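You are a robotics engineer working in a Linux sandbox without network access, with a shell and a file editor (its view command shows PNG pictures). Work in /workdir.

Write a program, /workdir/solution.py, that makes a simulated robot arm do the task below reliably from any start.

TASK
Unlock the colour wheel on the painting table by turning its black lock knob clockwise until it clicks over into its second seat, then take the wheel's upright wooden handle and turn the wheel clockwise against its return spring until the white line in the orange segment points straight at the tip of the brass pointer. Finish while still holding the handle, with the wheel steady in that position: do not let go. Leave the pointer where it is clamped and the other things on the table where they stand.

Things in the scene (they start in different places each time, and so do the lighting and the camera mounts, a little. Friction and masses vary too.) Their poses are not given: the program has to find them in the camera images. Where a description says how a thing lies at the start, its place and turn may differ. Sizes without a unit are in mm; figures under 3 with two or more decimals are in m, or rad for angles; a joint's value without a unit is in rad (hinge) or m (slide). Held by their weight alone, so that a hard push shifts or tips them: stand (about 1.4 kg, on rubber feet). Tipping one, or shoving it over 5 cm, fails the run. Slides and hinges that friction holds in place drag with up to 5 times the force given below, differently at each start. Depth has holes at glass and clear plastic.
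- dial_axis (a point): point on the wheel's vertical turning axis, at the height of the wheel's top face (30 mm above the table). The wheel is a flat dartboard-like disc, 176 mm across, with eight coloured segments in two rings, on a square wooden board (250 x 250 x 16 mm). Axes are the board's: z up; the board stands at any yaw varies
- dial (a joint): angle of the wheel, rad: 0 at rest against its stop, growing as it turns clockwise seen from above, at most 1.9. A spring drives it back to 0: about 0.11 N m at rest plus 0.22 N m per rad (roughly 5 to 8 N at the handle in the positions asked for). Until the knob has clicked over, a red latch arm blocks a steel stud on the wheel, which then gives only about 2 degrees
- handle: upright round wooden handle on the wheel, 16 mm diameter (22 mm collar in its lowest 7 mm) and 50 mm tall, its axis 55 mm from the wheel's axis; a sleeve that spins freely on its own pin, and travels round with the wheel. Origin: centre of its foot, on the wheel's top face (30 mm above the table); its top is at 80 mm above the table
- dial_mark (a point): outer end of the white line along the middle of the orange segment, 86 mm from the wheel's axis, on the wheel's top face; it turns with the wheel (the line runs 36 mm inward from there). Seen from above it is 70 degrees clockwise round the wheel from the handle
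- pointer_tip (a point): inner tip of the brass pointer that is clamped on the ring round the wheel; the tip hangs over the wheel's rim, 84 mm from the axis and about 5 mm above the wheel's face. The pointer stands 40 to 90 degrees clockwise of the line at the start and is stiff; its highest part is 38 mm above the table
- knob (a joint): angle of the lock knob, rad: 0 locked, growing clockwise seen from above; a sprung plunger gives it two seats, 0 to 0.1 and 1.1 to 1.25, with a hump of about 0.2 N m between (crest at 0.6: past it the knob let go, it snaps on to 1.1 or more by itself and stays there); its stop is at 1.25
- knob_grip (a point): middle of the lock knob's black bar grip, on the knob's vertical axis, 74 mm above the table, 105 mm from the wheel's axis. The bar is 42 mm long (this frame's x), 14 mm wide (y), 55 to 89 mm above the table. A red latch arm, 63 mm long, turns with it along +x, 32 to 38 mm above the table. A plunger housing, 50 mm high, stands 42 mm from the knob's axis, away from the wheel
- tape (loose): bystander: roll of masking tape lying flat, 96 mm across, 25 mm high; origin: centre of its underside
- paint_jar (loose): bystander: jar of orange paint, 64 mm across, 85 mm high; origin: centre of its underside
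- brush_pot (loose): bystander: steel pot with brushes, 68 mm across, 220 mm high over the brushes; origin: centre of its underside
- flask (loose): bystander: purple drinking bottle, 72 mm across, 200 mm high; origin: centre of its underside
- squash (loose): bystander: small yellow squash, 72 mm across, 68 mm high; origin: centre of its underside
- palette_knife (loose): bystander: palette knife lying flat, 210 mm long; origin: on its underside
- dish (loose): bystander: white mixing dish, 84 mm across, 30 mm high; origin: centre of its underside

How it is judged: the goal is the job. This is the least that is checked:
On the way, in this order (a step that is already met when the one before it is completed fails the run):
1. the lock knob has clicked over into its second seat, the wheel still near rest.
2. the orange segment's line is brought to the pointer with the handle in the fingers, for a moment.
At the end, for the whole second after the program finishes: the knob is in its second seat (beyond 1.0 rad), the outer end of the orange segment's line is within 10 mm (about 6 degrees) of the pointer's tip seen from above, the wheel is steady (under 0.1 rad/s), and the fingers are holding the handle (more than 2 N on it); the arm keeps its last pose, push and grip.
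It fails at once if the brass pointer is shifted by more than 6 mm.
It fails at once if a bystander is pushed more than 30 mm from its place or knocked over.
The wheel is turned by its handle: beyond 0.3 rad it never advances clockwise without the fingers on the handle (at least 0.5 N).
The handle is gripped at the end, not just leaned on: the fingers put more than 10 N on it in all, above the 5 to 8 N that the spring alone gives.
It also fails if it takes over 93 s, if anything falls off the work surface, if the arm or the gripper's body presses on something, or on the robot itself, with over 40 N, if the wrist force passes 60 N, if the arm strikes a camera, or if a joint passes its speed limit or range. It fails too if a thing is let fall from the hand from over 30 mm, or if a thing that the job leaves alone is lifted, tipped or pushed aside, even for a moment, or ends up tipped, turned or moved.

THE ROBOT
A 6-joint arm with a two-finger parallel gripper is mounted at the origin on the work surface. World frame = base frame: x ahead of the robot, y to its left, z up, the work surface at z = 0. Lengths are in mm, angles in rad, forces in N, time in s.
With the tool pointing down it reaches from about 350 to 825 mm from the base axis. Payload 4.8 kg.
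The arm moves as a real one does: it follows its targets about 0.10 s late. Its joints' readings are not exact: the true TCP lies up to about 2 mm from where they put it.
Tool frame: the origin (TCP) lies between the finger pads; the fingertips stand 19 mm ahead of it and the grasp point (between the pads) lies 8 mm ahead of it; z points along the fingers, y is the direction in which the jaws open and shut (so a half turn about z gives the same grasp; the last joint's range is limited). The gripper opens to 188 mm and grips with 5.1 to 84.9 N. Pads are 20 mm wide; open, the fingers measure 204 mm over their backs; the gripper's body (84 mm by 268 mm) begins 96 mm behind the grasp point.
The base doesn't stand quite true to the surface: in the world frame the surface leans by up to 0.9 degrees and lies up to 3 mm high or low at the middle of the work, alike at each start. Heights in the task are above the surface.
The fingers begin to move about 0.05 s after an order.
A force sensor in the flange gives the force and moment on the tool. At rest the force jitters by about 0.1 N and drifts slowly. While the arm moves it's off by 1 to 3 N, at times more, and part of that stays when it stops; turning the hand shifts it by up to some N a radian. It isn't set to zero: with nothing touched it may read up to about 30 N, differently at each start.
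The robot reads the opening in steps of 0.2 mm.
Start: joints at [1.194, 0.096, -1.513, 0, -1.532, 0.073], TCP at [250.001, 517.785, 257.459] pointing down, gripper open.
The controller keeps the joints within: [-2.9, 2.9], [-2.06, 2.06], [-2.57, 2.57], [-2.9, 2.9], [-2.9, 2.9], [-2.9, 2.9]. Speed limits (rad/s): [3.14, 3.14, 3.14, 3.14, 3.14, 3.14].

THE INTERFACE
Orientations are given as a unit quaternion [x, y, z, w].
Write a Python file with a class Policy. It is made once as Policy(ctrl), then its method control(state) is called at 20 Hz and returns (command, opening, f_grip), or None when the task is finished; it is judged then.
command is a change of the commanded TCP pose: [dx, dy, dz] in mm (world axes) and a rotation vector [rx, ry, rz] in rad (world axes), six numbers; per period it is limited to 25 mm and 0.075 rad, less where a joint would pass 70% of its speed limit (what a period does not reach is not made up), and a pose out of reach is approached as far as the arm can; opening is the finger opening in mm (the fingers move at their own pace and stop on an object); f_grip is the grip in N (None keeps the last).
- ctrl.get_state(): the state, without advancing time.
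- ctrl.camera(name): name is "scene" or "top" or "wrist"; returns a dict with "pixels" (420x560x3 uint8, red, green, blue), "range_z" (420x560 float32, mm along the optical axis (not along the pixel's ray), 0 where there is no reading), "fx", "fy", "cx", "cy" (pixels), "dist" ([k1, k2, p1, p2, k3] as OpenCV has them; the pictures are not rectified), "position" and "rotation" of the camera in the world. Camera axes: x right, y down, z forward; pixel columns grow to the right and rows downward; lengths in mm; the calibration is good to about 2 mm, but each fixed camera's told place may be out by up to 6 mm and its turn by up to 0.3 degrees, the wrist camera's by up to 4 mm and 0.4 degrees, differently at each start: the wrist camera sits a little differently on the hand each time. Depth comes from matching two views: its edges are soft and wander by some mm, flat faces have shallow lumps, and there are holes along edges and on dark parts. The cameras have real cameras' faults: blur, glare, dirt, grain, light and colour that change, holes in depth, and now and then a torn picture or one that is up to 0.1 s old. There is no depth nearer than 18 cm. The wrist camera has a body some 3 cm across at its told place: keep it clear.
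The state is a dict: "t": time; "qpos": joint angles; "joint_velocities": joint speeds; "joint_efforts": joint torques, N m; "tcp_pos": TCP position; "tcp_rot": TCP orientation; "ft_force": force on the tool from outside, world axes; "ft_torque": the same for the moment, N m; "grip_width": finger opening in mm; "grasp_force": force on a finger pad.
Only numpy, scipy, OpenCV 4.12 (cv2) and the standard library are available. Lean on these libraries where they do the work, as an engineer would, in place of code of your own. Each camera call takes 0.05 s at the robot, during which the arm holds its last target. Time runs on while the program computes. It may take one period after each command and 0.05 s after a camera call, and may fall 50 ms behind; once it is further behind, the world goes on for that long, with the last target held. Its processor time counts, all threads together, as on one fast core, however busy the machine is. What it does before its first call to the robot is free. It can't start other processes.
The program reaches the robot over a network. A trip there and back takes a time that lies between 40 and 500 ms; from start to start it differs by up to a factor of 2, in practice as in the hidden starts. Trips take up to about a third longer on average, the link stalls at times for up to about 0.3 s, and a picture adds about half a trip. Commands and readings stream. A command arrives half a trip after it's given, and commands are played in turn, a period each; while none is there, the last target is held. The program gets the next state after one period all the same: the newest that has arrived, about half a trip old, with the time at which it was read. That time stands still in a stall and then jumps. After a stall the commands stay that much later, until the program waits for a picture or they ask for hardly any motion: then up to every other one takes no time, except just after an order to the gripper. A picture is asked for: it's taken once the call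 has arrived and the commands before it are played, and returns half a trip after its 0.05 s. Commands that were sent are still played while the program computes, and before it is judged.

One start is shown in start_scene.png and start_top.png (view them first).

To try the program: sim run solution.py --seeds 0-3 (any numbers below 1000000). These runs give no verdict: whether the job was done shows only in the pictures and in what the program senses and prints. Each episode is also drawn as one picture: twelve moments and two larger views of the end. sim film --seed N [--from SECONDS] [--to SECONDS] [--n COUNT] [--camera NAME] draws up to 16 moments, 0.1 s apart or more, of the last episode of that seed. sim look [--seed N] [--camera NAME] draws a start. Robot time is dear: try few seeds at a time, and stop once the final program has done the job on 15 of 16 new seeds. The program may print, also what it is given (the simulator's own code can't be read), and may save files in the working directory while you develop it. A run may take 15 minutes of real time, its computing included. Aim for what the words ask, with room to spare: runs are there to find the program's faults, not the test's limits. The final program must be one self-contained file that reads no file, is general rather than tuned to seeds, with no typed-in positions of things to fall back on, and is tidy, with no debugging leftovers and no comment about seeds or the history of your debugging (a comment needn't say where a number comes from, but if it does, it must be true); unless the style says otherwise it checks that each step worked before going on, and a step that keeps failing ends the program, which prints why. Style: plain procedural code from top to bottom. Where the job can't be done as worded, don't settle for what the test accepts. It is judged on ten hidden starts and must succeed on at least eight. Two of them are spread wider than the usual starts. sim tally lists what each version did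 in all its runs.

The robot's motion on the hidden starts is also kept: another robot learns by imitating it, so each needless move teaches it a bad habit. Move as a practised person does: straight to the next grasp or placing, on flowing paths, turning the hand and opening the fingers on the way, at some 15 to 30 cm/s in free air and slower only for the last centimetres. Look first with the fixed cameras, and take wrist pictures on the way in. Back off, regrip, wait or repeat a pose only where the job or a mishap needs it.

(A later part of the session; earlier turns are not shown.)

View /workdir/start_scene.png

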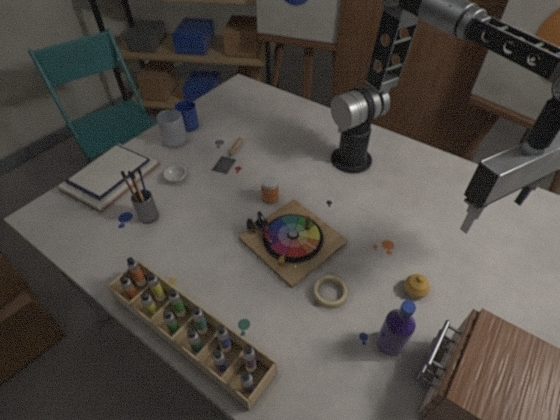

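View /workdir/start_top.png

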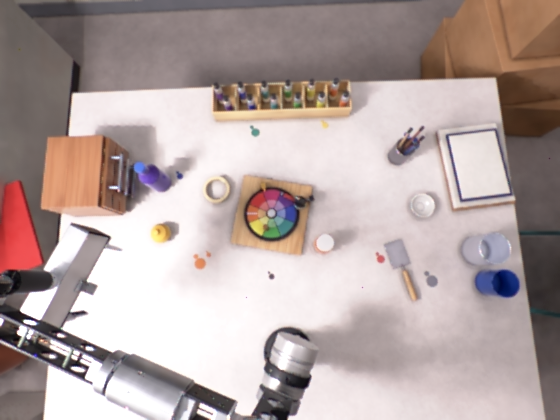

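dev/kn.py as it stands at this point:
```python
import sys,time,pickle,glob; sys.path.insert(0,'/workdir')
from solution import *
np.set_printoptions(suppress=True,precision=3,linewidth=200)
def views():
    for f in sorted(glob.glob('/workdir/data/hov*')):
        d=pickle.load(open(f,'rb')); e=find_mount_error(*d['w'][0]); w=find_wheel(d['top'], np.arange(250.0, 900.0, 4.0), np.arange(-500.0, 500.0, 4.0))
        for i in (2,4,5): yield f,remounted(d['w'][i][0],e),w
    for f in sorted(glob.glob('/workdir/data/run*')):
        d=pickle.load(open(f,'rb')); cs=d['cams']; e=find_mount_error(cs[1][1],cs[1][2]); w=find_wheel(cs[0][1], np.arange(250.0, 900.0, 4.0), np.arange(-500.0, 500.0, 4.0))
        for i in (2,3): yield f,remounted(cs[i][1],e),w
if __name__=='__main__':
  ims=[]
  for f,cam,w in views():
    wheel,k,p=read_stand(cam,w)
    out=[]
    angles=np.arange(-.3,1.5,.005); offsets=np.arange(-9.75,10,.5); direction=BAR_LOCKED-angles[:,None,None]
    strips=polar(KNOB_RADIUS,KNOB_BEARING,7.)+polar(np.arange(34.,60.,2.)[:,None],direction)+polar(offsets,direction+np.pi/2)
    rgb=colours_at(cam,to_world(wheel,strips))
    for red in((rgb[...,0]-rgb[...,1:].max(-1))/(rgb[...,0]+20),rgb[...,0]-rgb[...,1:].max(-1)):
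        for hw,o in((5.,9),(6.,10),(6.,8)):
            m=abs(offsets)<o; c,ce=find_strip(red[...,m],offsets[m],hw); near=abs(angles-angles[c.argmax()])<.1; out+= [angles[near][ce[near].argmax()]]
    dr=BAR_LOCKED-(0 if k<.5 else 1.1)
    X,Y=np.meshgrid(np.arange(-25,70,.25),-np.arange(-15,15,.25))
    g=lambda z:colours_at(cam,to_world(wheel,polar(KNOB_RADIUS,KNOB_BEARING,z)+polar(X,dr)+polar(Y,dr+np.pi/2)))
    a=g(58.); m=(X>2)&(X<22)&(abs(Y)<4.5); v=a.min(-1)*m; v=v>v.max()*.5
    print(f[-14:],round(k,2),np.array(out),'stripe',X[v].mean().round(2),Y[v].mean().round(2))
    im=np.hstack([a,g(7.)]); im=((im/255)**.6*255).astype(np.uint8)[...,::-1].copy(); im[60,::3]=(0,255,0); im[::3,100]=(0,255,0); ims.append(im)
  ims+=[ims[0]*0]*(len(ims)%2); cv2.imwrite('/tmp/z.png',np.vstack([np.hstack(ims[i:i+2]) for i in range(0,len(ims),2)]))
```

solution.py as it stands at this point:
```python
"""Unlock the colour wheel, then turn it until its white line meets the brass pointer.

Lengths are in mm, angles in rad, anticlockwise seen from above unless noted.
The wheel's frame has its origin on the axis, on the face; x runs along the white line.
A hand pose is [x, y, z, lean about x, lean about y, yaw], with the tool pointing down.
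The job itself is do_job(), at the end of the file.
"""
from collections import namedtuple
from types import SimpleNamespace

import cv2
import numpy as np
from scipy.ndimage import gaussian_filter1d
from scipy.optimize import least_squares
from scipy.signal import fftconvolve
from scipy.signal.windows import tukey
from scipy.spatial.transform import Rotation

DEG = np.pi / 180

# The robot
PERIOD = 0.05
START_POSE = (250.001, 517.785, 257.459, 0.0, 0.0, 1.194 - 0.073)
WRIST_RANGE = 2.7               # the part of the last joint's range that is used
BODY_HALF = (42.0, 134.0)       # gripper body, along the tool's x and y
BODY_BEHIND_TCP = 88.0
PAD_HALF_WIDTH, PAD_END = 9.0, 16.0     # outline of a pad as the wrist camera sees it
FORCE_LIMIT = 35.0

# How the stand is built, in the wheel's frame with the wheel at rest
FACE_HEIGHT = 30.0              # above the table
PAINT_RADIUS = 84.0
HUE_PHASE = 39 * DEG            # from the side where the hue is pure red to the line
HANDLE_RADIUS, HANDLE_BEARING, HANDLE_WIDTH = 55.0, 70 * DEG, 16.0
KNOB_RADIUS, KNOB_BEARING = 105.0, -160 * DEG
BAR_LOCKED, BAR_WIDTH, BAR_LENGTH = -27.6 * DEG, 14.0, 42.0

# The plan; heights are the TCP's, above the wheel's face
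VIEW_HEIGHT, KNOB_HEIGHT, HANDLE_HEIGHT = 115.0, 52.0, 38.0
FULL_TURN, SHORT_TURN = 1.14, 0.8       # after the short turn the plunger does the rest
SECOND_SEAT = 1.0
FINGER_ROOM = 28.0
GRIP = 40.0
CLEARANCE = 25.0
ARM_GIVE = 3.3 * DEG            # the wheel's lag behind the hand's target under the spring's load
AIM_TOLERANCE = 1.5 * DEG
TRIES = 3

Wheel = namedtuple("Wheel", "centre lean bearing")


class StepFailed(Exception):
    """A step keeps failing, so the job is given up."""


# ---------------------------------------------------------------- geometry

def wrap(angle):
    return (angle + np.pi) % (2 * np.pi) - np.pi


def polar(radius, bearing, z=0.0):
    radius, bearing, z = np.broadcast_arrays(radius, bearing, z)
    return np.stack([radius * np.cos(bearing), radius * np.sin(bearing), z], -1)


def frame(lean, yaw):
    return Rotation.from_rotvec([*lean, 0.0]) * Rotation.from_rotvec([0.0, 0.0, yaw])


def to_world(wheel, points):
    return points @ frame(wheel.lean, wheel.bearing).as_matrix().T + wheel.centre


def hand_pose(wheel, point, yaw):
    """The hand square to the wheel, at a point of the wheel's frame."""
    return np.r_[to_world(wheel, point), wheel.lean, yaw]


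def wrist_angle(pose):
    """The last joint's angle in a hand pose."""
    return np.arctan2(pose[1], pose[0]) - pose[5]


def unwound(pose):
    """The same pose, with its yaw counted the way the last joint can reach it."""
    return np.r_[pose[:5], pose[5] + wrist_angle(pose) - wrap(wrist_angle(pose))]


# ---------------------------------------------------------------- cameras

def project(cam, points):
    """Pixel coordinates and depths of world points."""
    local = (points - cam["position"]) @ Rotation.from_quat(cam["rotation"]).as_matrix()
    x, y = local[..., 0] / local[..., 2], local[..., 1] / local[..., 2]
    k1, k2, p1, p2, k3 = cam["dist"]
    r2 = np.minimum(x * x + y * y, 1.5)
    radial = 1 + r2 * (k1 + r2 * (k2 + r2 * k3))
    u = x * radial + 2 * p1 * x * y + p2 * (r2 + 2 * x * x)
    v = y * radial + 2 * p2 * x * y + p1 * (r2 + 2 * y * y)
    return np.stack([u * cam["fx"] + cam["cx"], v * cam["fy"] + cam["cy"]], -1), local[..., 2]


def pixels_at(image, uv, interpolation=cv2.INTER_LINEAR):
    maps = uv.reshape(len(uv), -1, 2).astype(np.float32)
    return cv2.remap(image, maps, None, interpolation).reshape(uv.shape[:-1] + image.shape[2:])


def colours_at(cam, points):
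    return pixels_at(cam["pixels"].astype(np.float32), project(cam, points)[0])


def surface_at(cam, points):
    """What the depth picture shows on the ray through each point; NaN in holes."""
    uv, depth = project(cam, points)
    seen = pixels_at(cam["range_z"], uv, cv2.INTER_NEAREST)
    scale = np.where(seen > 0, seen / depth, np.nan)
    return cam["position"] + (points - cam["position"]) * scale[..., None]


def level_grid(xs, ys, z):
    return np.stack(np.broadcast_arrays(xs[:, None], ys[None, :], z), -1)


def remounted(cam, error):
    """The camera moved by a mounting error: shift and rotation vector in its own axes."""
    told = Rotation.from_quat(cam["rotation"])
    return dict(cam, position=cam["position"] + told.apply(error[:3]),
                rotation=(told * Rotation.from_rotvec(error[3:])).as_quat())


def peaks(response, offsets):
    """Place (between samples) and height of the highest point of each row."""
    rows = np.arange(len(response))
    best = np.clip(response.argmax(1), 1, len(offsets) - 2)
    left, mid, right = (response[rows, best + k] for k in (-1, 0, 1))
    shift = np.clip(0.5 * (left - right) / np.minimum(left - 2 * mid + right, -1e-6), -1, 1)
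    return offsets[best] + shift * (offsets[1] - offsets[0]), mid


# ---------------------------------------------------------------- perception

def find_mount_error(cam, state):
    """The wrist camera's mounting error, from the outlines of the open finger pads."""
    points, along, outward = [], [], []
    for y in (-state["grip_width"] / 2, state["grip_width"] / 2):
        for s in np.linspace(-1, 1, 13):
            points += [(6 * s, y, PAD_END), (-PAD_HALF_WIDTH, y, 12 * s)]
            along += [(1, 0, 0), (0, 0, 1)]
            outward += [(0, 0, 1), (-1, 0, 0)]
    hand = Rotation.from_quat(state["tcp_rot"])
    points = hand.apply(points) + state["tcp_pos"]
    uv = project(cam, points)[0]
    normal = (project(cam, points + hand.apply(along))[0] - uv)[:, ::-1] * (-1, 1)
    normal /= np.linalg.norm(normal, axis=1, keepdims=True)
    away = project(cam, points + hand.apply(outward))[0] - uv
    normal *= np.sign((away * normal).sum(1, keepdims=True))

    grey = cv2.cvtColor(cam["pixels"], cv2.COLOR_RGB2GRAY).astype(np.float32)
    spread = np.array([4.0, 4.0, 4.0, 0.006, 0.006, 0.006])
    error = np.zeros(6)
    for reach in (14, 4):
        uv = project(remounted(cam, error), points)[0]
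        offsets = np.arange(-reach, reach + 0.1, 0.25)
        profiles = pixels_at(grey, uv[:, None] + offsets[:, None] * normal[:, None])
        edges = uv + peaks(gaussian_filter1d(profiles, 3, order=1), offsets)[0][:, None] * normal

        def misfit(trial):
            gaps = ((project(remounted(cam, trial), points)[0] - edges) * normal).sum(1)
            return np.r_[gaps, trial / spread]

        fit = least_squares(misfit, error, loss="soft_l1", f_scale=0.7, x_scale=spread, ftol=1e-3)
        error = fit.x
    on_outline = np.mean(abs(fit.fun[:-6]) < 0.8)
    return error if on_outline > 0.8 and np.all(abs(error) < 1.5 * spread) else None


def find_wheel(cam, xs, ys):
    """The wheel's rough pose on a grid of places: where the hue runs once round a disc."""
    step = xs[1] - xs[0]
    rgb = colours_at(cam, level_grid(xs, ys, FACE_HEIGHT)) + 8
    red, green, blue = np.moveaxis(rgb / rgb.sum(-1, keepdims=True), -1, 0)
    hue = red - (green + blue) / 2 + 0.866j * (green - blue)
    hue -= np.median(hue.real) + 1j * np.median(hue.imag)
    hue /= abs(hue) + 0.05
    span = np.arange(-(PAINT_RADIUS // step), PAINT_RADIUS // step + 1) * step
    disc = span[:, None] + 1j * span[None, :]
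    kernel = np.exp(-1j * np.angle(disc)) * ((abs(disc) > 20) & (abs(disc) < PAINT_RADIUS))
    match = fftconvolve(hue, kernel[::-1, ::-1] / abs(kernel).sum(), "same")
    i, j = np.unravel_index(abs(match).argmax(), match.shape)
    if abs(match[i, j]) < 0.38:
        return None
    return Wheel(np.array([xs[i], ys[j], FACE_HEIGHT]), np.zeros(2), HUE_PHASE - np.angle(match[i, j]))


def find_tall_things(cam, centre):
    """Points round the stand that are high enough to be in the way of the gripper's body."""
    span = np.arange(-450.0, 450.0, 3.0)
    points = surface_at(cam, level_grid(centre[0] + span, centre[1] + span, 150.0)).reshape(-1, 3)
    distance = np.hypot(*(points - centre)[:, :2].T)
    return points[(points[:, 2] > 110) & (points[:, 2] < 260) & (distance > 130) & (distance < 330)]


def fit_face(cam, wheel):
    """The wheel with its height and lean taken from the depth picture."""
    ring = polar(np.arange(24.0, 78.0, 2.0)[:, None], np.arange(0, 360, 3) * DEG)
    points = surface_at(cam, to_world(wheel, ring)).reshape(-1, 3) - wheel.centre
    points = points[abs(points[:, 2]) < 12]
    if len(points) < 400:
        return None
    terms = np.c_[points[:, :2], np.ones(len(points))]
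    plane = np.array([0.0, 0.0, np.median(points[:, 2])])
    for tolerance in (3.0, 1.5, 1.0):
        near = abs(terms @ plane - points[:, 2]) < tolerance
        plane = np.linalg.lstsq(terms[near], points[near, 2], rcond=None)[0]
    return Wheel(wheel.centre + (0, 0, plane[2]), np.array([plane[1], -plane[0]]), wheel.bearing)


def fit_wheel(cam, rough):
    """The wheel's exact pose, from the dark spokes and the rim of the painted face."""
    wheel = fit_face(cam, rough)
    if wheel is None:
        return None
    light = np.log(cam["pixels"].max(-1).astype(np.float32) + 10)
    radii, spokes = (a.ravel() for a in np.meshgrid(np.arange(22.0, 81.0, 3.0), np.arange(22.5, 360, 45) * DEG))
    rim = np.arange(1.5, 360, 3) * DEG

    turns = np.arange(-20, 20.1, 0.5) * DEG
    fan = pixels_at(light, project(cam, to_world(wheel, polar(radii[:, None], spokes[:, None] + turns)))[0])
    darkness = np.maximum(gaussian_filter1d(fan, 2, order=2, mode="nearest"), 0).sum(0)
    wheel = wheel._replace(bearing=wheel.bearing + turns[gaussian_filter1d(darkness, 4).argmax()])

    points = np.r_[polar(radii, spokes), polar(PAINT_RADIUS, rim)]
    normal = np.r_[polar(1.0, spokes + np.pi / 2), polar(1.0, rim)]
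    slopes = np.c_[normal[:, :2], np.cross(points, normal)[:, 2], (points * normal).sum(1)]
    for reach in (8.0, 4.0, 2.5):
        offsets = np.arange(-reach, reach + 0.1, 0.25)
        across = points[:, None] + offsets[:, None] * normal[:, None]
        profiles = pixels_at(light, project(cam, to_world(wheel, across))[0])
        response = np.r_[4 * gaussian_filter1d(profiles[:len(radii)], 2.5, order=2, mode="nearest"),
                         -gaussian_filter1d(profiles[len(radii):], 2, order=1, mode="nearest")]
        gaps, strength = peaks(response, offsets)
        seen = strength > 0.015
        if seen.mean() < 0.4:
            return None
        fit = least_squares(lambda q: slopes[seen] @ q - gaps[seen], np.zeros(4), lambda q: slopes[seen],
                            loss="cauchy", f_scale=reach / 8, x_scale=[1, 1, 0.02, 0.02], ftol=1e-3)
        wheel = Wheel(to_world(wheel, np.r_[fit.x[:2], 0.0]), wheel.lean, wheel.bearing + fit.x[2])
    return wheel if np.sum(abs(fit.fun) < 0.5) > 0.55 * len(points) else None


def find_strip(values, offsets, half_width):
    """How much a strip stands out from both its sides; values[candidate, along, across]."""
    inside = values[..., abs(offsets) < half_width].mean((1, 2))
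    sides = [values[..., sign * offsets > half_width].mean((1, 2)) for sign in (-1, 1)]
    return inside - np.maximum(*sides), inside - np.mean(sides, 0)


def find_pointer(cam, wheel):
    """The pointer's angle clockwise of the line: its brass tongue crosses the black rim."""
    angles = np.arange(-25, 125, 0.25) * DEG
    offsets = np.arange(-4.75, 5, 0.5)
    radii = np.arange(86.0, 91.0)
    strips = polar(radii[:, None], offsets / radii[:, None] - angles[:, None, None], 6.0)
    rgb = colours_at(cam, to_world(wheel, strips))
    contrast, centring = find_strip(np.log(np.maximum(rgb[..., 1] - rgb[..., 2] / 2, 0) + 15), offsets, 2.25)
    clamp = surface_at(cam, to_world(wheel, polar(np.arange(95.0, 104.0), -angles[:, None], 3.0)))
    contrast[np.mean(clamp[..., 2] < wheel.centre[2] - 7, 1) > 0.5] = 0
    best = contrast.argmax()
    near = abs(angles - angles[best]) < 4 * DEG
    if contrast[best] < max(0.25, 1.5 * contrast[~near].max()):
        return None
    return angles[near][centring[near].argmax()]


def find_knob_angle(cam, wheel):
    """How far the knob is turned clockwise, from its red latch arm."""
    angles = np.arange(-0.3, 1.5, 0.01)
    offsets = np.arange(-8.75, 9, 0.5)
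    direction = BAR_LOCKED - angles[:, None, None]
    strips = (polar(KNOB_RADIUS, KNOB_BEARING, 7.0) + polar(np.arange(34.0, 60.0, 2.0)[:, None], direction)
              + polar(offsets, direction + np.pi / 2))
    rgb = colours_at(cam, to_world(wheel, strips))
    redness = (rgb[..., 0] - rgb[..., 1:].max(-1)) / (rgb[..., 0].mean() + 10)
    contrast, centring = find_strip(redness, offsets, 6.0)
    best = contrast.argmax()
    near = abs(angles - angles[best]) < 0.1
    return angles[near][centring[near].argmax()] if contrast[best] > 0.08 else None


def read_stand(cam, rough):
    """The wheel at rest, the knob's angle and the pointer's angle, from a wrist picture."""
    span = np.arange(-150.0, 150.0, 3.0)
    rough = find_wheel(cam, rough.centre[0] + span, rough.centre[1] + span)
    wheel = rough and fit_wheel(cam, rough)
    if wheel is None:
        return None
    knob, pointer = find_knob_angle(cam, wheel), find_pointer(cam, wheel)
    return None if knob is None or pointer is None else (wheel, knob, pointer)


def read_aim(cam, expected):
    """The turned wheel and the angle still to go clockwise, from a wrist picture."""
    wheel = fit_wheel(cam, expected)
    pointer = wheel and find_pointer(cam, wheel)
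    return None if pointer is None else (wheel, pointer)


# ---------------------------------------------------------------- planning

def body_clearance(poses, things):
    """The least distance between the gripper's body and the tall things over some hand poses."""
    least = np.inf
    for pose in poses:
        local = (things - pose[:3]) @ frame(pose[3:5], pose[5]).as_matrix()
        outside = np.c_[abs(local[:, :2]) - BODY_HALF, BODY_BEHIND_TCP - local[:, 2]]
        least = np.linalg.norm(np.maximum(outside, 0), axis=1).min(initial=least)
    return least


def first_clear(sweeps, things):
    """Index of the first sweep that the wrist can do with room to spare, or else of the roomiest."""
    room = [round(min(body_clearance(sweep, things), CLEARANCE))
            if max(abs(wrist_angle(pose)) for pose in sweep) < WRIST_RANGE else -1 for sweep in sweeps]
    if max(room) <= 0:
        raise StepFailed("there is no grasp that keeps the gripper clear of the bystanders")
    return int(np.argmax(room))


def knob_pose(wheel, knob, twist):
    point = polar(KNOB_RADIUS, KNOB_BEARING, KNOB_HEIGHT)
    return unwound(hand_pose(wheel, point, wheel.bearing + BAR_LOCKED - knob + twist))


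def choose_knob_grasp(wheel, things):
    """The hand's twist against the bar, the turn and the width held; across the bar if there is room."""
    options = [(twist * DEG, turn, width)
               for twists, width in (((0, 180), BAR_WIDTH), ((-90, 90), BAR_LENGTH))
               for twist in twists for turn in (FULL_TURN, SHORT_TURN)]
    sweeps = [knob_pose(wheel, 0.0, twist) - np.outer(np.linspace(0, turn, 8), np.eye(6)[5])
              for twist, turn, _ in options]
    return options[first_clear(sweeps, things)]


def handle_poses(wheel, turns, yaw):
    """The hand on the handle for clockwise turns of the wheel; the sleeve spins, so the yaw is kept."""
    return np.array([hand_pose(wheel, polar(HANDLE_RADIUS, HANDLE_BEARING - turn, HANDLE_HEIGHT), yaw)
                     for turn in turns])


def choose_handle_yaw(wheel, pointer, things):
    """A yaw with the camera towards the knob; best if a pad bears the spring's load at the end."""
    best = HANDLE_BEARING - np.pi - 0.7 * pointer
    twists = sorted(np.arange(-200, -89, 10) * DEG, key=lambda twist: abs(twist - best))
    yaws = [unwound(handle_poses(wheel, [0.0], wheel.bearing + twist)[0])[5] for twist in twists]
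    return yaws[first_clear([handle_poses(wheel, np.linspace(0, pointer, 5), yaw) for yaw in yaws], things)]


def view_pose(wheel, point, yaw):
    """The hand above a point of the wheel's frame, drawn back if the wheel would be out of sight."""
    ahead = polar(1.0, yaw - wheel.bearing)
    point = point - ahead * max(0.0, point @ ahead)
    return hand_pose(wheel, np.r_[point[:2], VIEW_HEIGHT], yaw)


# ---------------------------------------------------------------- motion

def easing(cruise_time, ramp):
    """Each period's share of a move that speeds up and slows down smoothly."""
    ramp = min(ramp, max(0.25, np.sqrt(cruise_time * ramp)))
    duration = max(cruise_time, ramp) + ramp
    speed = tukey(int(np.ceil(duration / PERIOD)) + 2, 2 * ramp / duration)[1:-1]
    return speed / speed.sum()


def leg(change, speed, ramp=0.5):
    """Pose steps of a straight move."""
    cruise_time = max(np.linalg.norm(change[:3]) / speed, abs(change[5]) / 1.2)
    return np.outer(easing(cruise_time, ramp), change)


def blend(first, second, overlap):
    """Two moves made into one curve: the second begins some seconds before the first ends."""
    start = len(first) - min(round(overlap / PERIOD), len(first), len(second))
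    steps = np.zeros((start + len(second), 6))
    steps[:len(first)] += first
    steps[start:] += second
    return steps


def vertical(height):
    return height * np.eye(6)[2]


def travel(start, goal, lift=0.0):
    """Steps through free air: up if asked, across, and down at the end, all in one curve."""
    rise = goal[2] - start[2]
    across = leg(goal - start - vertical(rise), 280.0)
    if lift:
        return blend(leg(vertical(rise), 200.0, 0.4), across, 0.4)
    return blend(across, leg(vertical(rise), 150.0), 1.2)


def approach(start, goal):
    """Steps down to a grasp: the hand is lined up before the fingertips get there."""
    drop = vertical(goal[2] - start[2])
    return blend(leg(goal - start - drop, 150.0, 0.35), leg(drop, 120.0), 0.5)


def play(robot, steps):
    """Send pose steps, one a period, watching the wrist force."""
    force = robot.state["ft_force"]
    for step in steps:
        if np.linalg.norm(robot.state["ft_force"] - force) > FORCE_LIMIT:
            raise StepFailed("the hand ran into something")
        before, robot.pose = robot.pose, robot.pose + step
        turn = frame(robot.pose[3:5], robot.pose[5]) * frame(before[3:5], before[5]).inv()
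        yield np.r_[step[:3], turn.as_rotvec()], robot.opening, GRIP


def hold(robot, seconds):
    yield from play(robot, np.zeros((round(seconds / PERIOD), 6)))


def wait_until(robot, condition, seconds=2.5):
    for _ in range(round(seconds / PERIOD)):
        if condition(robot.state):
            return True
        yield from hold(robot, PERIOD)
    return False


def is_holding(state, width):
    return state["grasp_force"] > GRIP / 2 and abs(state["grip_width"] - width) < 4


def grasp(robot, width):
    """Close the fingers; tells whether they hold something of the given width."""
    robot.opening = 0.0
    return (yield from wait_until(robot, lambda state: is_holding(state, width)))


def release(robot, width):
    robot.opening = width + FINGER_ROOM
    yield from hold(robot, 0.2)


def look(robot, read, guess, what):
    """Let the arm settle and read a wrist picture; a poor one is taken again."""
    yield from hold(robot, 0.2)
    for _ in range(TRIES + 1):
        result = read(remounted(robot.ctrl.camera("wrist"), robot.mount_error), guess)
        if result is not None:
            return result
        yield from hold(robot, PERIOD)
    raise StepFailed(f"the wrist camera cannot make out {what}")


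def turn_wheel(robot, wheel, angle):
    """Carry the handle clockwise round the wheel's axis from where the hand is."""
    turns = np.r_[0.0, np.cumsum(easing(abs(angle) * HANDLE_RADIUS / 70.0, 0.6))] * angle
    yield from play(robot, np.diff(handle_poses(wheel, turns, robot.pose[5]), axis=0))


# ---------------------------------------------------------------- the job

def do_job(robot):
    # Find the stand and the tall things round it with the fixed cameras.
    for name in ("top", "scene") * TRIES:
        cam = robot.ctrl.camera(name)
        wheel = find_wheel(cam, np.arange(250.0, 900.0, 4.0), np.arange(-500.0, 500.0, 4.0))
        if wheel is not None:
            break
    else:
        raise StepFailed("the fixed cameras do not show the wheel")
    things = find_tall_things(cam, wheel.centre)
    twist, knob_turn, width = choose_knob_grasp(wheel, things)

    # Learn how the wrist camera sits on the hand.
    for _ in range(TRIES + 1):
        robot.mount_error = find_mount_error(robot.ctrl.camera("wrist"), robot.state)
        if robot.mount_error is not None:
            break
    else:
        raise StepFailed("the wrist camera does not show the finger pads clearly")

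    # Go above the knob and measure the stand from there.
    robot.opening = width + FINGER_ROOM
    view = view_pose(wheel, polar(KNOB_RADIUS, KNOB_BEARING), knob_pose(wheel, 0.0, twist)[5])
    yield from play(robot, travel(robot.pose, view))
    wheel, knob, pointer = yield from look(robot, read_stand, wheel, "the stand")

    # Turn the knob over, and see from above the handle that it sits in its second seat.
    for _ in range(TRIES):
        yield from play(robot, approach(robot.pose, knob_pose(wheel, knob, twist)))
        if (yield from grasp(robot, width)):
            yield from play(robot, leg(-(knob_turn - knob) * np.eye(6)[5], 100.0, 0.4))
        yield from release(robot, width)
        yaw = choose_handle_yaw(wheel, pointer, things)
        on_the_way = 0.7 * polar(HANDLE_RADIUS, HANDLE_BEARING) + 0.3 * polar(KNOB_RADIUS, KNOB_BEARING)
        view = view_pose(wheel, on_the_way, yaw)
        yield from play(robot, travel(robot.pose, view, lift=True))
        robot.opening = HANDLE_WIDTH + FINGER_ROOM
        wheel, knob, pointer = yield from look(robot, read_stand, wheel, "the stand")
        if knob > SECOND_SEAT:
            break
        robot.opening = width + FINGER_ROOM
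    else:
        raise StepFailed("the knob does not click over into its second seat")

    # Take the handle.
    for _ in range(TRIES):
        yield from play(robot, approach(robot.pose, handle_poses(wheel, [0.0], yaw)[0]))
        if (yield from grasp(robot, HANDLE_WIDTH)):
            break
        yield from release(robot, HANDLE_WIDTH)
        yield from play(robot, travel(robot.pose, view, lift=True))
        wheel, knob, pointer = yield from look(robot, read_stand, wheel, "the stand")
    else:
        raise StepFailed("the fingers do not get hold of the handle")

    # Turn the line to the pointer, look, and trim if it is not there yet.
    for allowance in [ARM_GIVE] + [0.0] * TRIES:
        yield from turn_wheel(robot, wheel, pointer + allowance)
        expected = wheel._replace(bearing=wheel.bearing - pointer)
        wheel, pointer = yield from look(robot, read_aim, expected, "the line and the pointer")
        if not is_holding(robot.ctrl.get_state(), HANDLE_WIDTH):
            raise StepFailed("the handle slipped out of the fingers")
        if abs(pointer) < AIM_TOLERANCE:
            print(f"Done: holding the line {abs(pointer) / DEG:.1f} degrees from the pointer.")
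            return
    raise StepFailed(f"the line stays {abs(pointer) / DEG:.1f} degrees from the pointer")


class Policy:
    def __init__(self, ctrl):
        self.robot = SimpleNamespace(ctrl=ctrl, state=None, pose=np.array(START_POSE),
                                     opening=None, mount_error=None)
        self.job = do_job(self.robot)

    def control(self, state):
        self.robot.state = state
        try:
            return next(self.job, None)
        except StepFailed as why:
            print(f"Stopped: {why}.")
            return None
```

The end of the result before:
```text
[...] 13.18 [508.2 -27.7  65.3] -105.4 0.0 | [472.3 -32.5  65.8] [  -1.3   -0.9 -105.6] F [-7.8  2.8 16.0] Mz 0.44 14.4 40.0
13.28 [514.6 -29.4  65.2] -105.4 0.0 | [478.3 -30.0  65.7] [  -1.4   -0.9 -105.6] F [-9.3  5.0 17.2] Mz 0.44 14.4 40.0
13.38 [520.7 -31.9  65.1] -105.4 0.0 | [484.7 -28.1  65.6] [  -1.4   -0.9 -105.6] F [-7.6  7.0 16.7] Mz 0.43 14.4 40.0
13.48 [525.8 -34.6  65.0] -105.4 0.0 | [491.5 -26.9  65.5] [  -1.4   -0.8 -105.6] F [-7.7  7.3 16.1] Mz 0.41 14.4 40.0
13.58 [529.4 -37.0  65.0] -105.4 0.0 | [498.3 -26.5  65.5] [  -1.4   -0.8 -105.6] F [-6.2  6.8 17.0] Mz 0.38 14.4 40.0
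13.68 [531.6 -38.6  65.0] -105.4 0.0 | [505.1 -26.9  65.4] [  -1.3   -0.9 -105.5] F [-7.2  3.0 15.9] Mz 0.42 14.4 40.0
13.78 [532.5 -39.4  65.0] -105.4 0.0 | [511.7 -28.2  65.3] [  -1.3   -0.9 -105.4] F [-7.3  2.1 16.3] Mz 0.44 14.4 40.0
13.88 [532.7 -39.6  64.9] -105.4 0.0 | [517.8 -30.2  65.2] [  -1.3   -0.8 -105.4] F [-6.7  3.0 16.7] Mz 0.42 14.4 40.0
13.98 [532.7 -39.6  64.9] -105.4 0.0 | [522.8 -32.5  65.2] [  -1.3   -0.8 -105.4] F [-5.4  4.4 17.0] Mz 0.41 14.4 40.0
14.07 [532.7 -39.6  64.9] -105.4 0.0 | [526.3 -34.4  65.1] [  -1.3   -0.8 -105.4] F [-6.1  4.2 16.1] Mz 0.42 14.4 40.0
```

```bash
cd /workdir; python3 - <<'E'
s=open('solution.py').read()
def rep(a,b):
    global s
    assert s.count(a)==1,a
    s=s.replace(a,b)
rep("FORCE_LIMIT = 35.0","FORCE_LIMIT = 45.0")
rep("VIEW_HEIGHT, KNOB_HEIGHT, HANDLE_HEIGHT = 115.0","VIEW_HEIGHT, KNOB_HEIGHT, HANDLE_HEIGHT = 122.0")
rep("ARM_GIVE = 3.3 * DEG","ARM_GIVE = 3.6 * DEG")
rep('''"""The wheel with its height and lean taken from the depth picture."""''','''"""The wheel with its height and lean taken from the depth picture, if that shows enough of it."""''')
rep("""    if len(points) < 400:
        return None
""","""    if len(points) < 800:
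        return wheel
""")
rep("""    wheel = fit_face(cam, rough)
    if wheel is None:
        return None
""","""    wheel = fit_face(cam, rough)
""")
a=s.index("def find_strip"); b=s.index("def read_stand")
s=s[:a]+'''def strip_contrast(values, offsets, half_width):
    """How far each candidate strip stands out from its sides; values[candidate, along, across]."""
    inside = values[..., abs(offsets) < half_width].mean((1, 2))
    return np.array([inside - values[..., side * offsets > half_width].mean((1, 2)) for side in (-1, 1)])


def best_strip(angles, contrast, least, spread):
    """The angle of the one strip that stands out on both sides, or None."""
    weaker = contrast.min(0)
    near = abs(angles - angles[weaker.argmax()]) < spread
    if weaker.max() < max(least, 1.5 * weaker[~near].max()):
        return None
    return angles[near][contrast.sum(0)[near].argmax()]


def radial_strips(cam, wheel, angles, radii, offsets, z):
    """Colours on strips that run out from the wheel's axis at angles clockwise of the line."""
    bearings = offsets / radii[:, None] - angles[:, None, None]
    return colours_at(cam, to_world(wheel, polar(radii[:, None], bearings, z)))


def find_pointer(cam, wheel):
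    """The pointer's angle clockwise in the wheel's frame: its brass tongue crosses the black rim."""
    angles = np.arange(-25, 125, 0.25) * DEG
    offsets = np.arange(-4.75, 5, 0.5)
    rgb = radial_strips(cam, wheel, angles, np.arange(86.0, 91.0), offsets, 6.0)
    brass = np.log(np.maximum(rgb[..., 1] - rgb[..., 2] / 2, 0) + 15)
    contrast = strip_contrast(brass, offsets, 2.25)
    clamp = surface_at(cam, to_world(wheel, polar(np.arange(95.0, 104.0), -angles[:, None], 3.0)))
    contrast[:, np.mean(clamp[..., 2] < wheel.centre[2] - 7, 1) > 0.5] = 0
    return best_strip(angles, contrast, 0.15, 4 * DEG)


def find_line(cam, wheel):
    """The white line's angle clockwise in the wheel's frame, which should be next to nothing."""
    angles = np.arange(-10, 10, 0.1) * DEG
    offsets = np.arange(-3.75, 4, 0.5)
    rgb = radial_strips(cam, wheel, angles, np.arange(62.0, 81.0, 2.0), offsets, 0.0)
    return best_strip(angles, strip_contrast(np.log(rgb[..., 2] + 15), offsets, 2.0), 0.08, 4 * DEG)


def find_knob_angle(cam, wheel):
    """How far the knob is turned clockwise, from its red latch arm."""
    angles = np.arange(-0.3, 1.5, 0.01)
    offsets = np.arange(-8.75, 9, 0.5)
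    direction = BAR_LOCKED - angles[:, None, None]
    strips = (polar(KNOB_RADIUS, KNOB_BEARING, 7.0) + polar(offsets, direction + np.pi / 2)
              + polar(np.arange(34.0, 60.0, 2.0)[:, None], direction))
    rgb = colours_at(cam, to_world(wheel, strips))
    redness = (rgb[..., 0] - rgb[..., 1:].max(-1)) / (rgb[..., 0].mean() + 10)
    return best_strip(angles, strip_contrast(redness, offsets, 6.0), 0.08, 0.2)


'''+s[b:]
rep("""    pointer = wheel and find_pointer(cam, wheel)
    return None if pointer is None else (wheel, pointer)
""","""    if wheel is None:
        return None
    line, pointer = find_line(cam, wheel), find_pointer(cam, wheel)
    return None if line is None or pointer is None else (wheel, pointer - line)
""")
rep("""    for _ in range(TRIES + 1):
        robot.mount_error = find_mount_error(robot.ctrl.camera("wrist"), robot.state)
        if robot.mount_error is not None:
            break
    else:
        raise StepFailed("the wrist camera does not show the finger pads clearly")
""","""    for _ in range(2):
        error = find_mount_error(robot.ctrl.camera("wrist"), robot.state)
        if error is not None:
            robot.mount_error = error
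            break
    else:
        print("The finger pads are not clear in the wrist picture: using the camera's told place.")
""")
rep("opening=None, mount_error=None","opening=None, mount_error=np.zeros(6)")
rep("""        robot.opening = HANDLE_WIDTH + FINGER_ROOM
""","")
rep("""            break
        robot.opening = width + FINGER_ROOM
""","""            break
""")
s=s.replace('yield from look(robot, read_stand, wheel, "the stand")','yield from look_at_stand(robot, wheel)')
rep('''def turn_wheel(''','''def look_at_stand(robot, wheel):
    """Measure the stand from free air, and take note if the arm stopped short of its target."""
    result = yield from look(robot, read_stand, wheel, "the stand")
    state = robot.ctrl.get_state()
    at_rest = abs(state["joint_velocities"]).max() < 0.02
    if at_rest and np.linalg.norm(state["tcp_pos"] - robot.pose[:3]) > 5:
        robot.pose = np.r_[state["tcp_pos"], robot.pose[3:]]
    return result


def turn_wheel(''')
open('solution.py','w').write(s)
E
cat > dev/stress.py <<'E'
import sys,time,pickle,glob; sys.path.insert(0,'/workdir')
from solution import *
import solution as S
np.set_printoptions(suppress=True,precision=2,linewidth=200)
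rng=np.random.default_rng(0)
def aug(c,k):
    c=dict(c); im=c['pixels'].astype(np.float32)
    if k=='bright': im=im*1.6
    if k=='dark': im=im*.35+rng.normal(0,4,im.shape)
    if k=='blur': im=cv2.GaussianBlur(im,(0,0),1.8)
    if k=='noise': im=im+rng.normal(0,12,im.shape)
    if k=='warm': im=im*[1.2,1,.7]
    if k=='cool': im=im*[.75,1,1.25]
    if k=='haze': im=im*.6+90
    if k=='nodepth': c['range_z']=c['range_z']*0
    if k=='tear': r=rng.integers(60,300); im[r:]=np.roll(im[r:],rng.integers(4,20),1)
    if k in('dirt','glare'):
        v,u=np.mgrid[:420,:560]
        for _ in range(3):
            m=.75*np.exp(-((u-rng.uniform(100,480))**2+(v-rng.uniform(30,280))**2)/2/25**2)[...,None]; im=im*(1-m)+m*(60 if k=='dirt' else 300)
    c['pixels']=np.clip(im,0,255).astype(np.uint8); return c
XS,YS=np.arange(250.0, 900.0, 4.0), np.arange(-500.0, 500.0, 4.0)
runs=[pickle.load(open(f,'rb'))['cams'] for f in sorted(glob.glob('/workdir/data/run*'))]
for k in 'none bright dark blur noise warm cool haze nodepth tear dirt glare'.split():
    fails=[0]*5; err=np.zeros(8)
    for cs in runs:
        w=find_wheel(cs[0][1],XS,YS); e=find_mount_error(cs[1][1],cs[1][2])
        w2=find_wheel(aug(cs[0][1],k),XS,YS)
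        if w2 is None: fails[0]+=1
        else: err[0]=max(err[0],np.linalg.norm(w2.centre-w.centre)); err[1]=max(err[1],abs(wrap(w2.bearing-w.bearing))/DEG)
        e2=find_mount_error(aug(cs[1][1],k),cs[1][2])
        if e2 is None: fails[1]+=1
        else: err[2]=max(err[2],np.linalg.norm((e2-e)[:2]))
        for i in (2,3):
            c=remounted(cs[i][1],e); r=read_stand(c,w); r2=read_stand(aug(c,k),w)
            if r2 is None: fails[i]+=1; continue
            err[3:7]=np.maximum(err[3:7],[np.linalg.norm((r[0].centre-r2[0].centre)[:2]),abs(wrap(r[0].bearing-r2[0].bearing))/DEG,abs(r[1]-r2[1]),abs(r[2]-r2[2])/DEG])
        ex=r[0]._replace(bearing=r[0].bearing-r[2]); c=remounted(cs[4][1],e); a=read_aim(c,ex); a2=read_aim(aug(c,k),ex)
        if k=='none': print(round(a[1]/DEG,2),round(find_line(c,a[0])/DEG,2),end=' | ')
        if a2 is None: fails[4]+=1
        else: err[7]=max(err[7],abs(a[1]-a2[1])/DEG)
    print(f'{k:8}','fails top/mount/v1/v2/aim',fails,'of',len(runs),'err top xy,b; mount; xy,b,knob,ptr; aim',err)
E
OMP_NUM_THREADS=1 python3 dev/stress.py
```

```text
3.85 -0.1 | 3.1 -0.1 | 1.35 -0.1 | 3.35 -0.1 | -0.65 -0.1 | 1.45 -0.2 | none     fails top/mount/v1/v2/aim [0, 0, 0, 0, 0] of 6 err top xy,b; mount; xy,b,knob,ptr; aim [0. 0. 0. 0. 0. 0. 0. 0.]
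bright   fails top/mount/v1/v2/aim [1, 0, 2, 2, 0] of 6 err top xy,b; mount; xy,b,knob,ptr; aim [4.   2.37 0.1  0.03 0.02 0.   0.   0.4 ]
dark     fails top/mount/v1/v2/aim [0, 0, 0, 0, 0] of 6 err top xy,b; mount; xy,b,knob,ptr; aim [4.   2.67 0.12 0.1  0.05 0.01 0.25 0.25]
blur     fails top/mount/v1/v2/aim [0, 0, 2, 2, 0] of 6 err top xy,b; mount; xy,b,knob,ptr; aim [0.   0.21 0.15 0.45 0.08 0.01 0.25 0.1 ]
noise    fails top/mount/v1/v2/aim [0, 0, 0, 0, 0] of 6 err top xy,b; mount; xy,b,knob,ptr; aim [5.66 1.87 0.21 0.09 0.04 0.01 0.   0.1 ]
warm     fails top/mount/v1/v2/aim [0, 0, 1, 1, 0] of 6 err top xy,b; mount; xy,b,knob,ptr; aim [4.   8.75 0.03 0.15 0.04 0.   0.   0.1 ]
cool     fails top/mount/v1/v2/aim [0, 0, 0, 0, 0] of 6 err top xy,b; mount; xy,b,knob,ptr; aim [4.   3.87 0.01 0.11 0.04 0.   0.   0.25]
haze     fails top/mount/v1/v2/aim [0, 0, 0, 0, 0] of 6 err top xy,b; mount; xy,b,knob,ptr; aim [5.66 1.44 0.01 0.05 0.01 0.   0.25 0.25]
nodepth  fails top/mount/v1/v2/aim [0, 0, 0, 0, 0] of 6 err top xy,b; mount; xy,b,knob,ptr; aim [0.   0.   0.   0.71 0.16 0.03 0.25 0.  ]
tear     fails top/mount/v1/v2/aim [0, 4, 3, 3, 2] of 6 err top xy,b; mount; xy,b,knob,ptr; aim [40.    4.07  7.68  9.1   0.12  0.13  0.    0.25]
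dirt     fails top/mount/v1/v2/aim [0, 0, 0, 0, 0] of 6 err top xy,b; mount; xy,b,knob,ptr; aim [8.94 6.04 0.01 0.05 0.01 0.   0.25 0.1 ]
glare    fails top/mount/v1/v2/aim [0, 0, 2, 0, 0] of 6 err top xy,b; mount; xy,b,knob,ptr; aim [ 4.    1.56  0.01  0.04  0.01  0.    0.   72.65]
```

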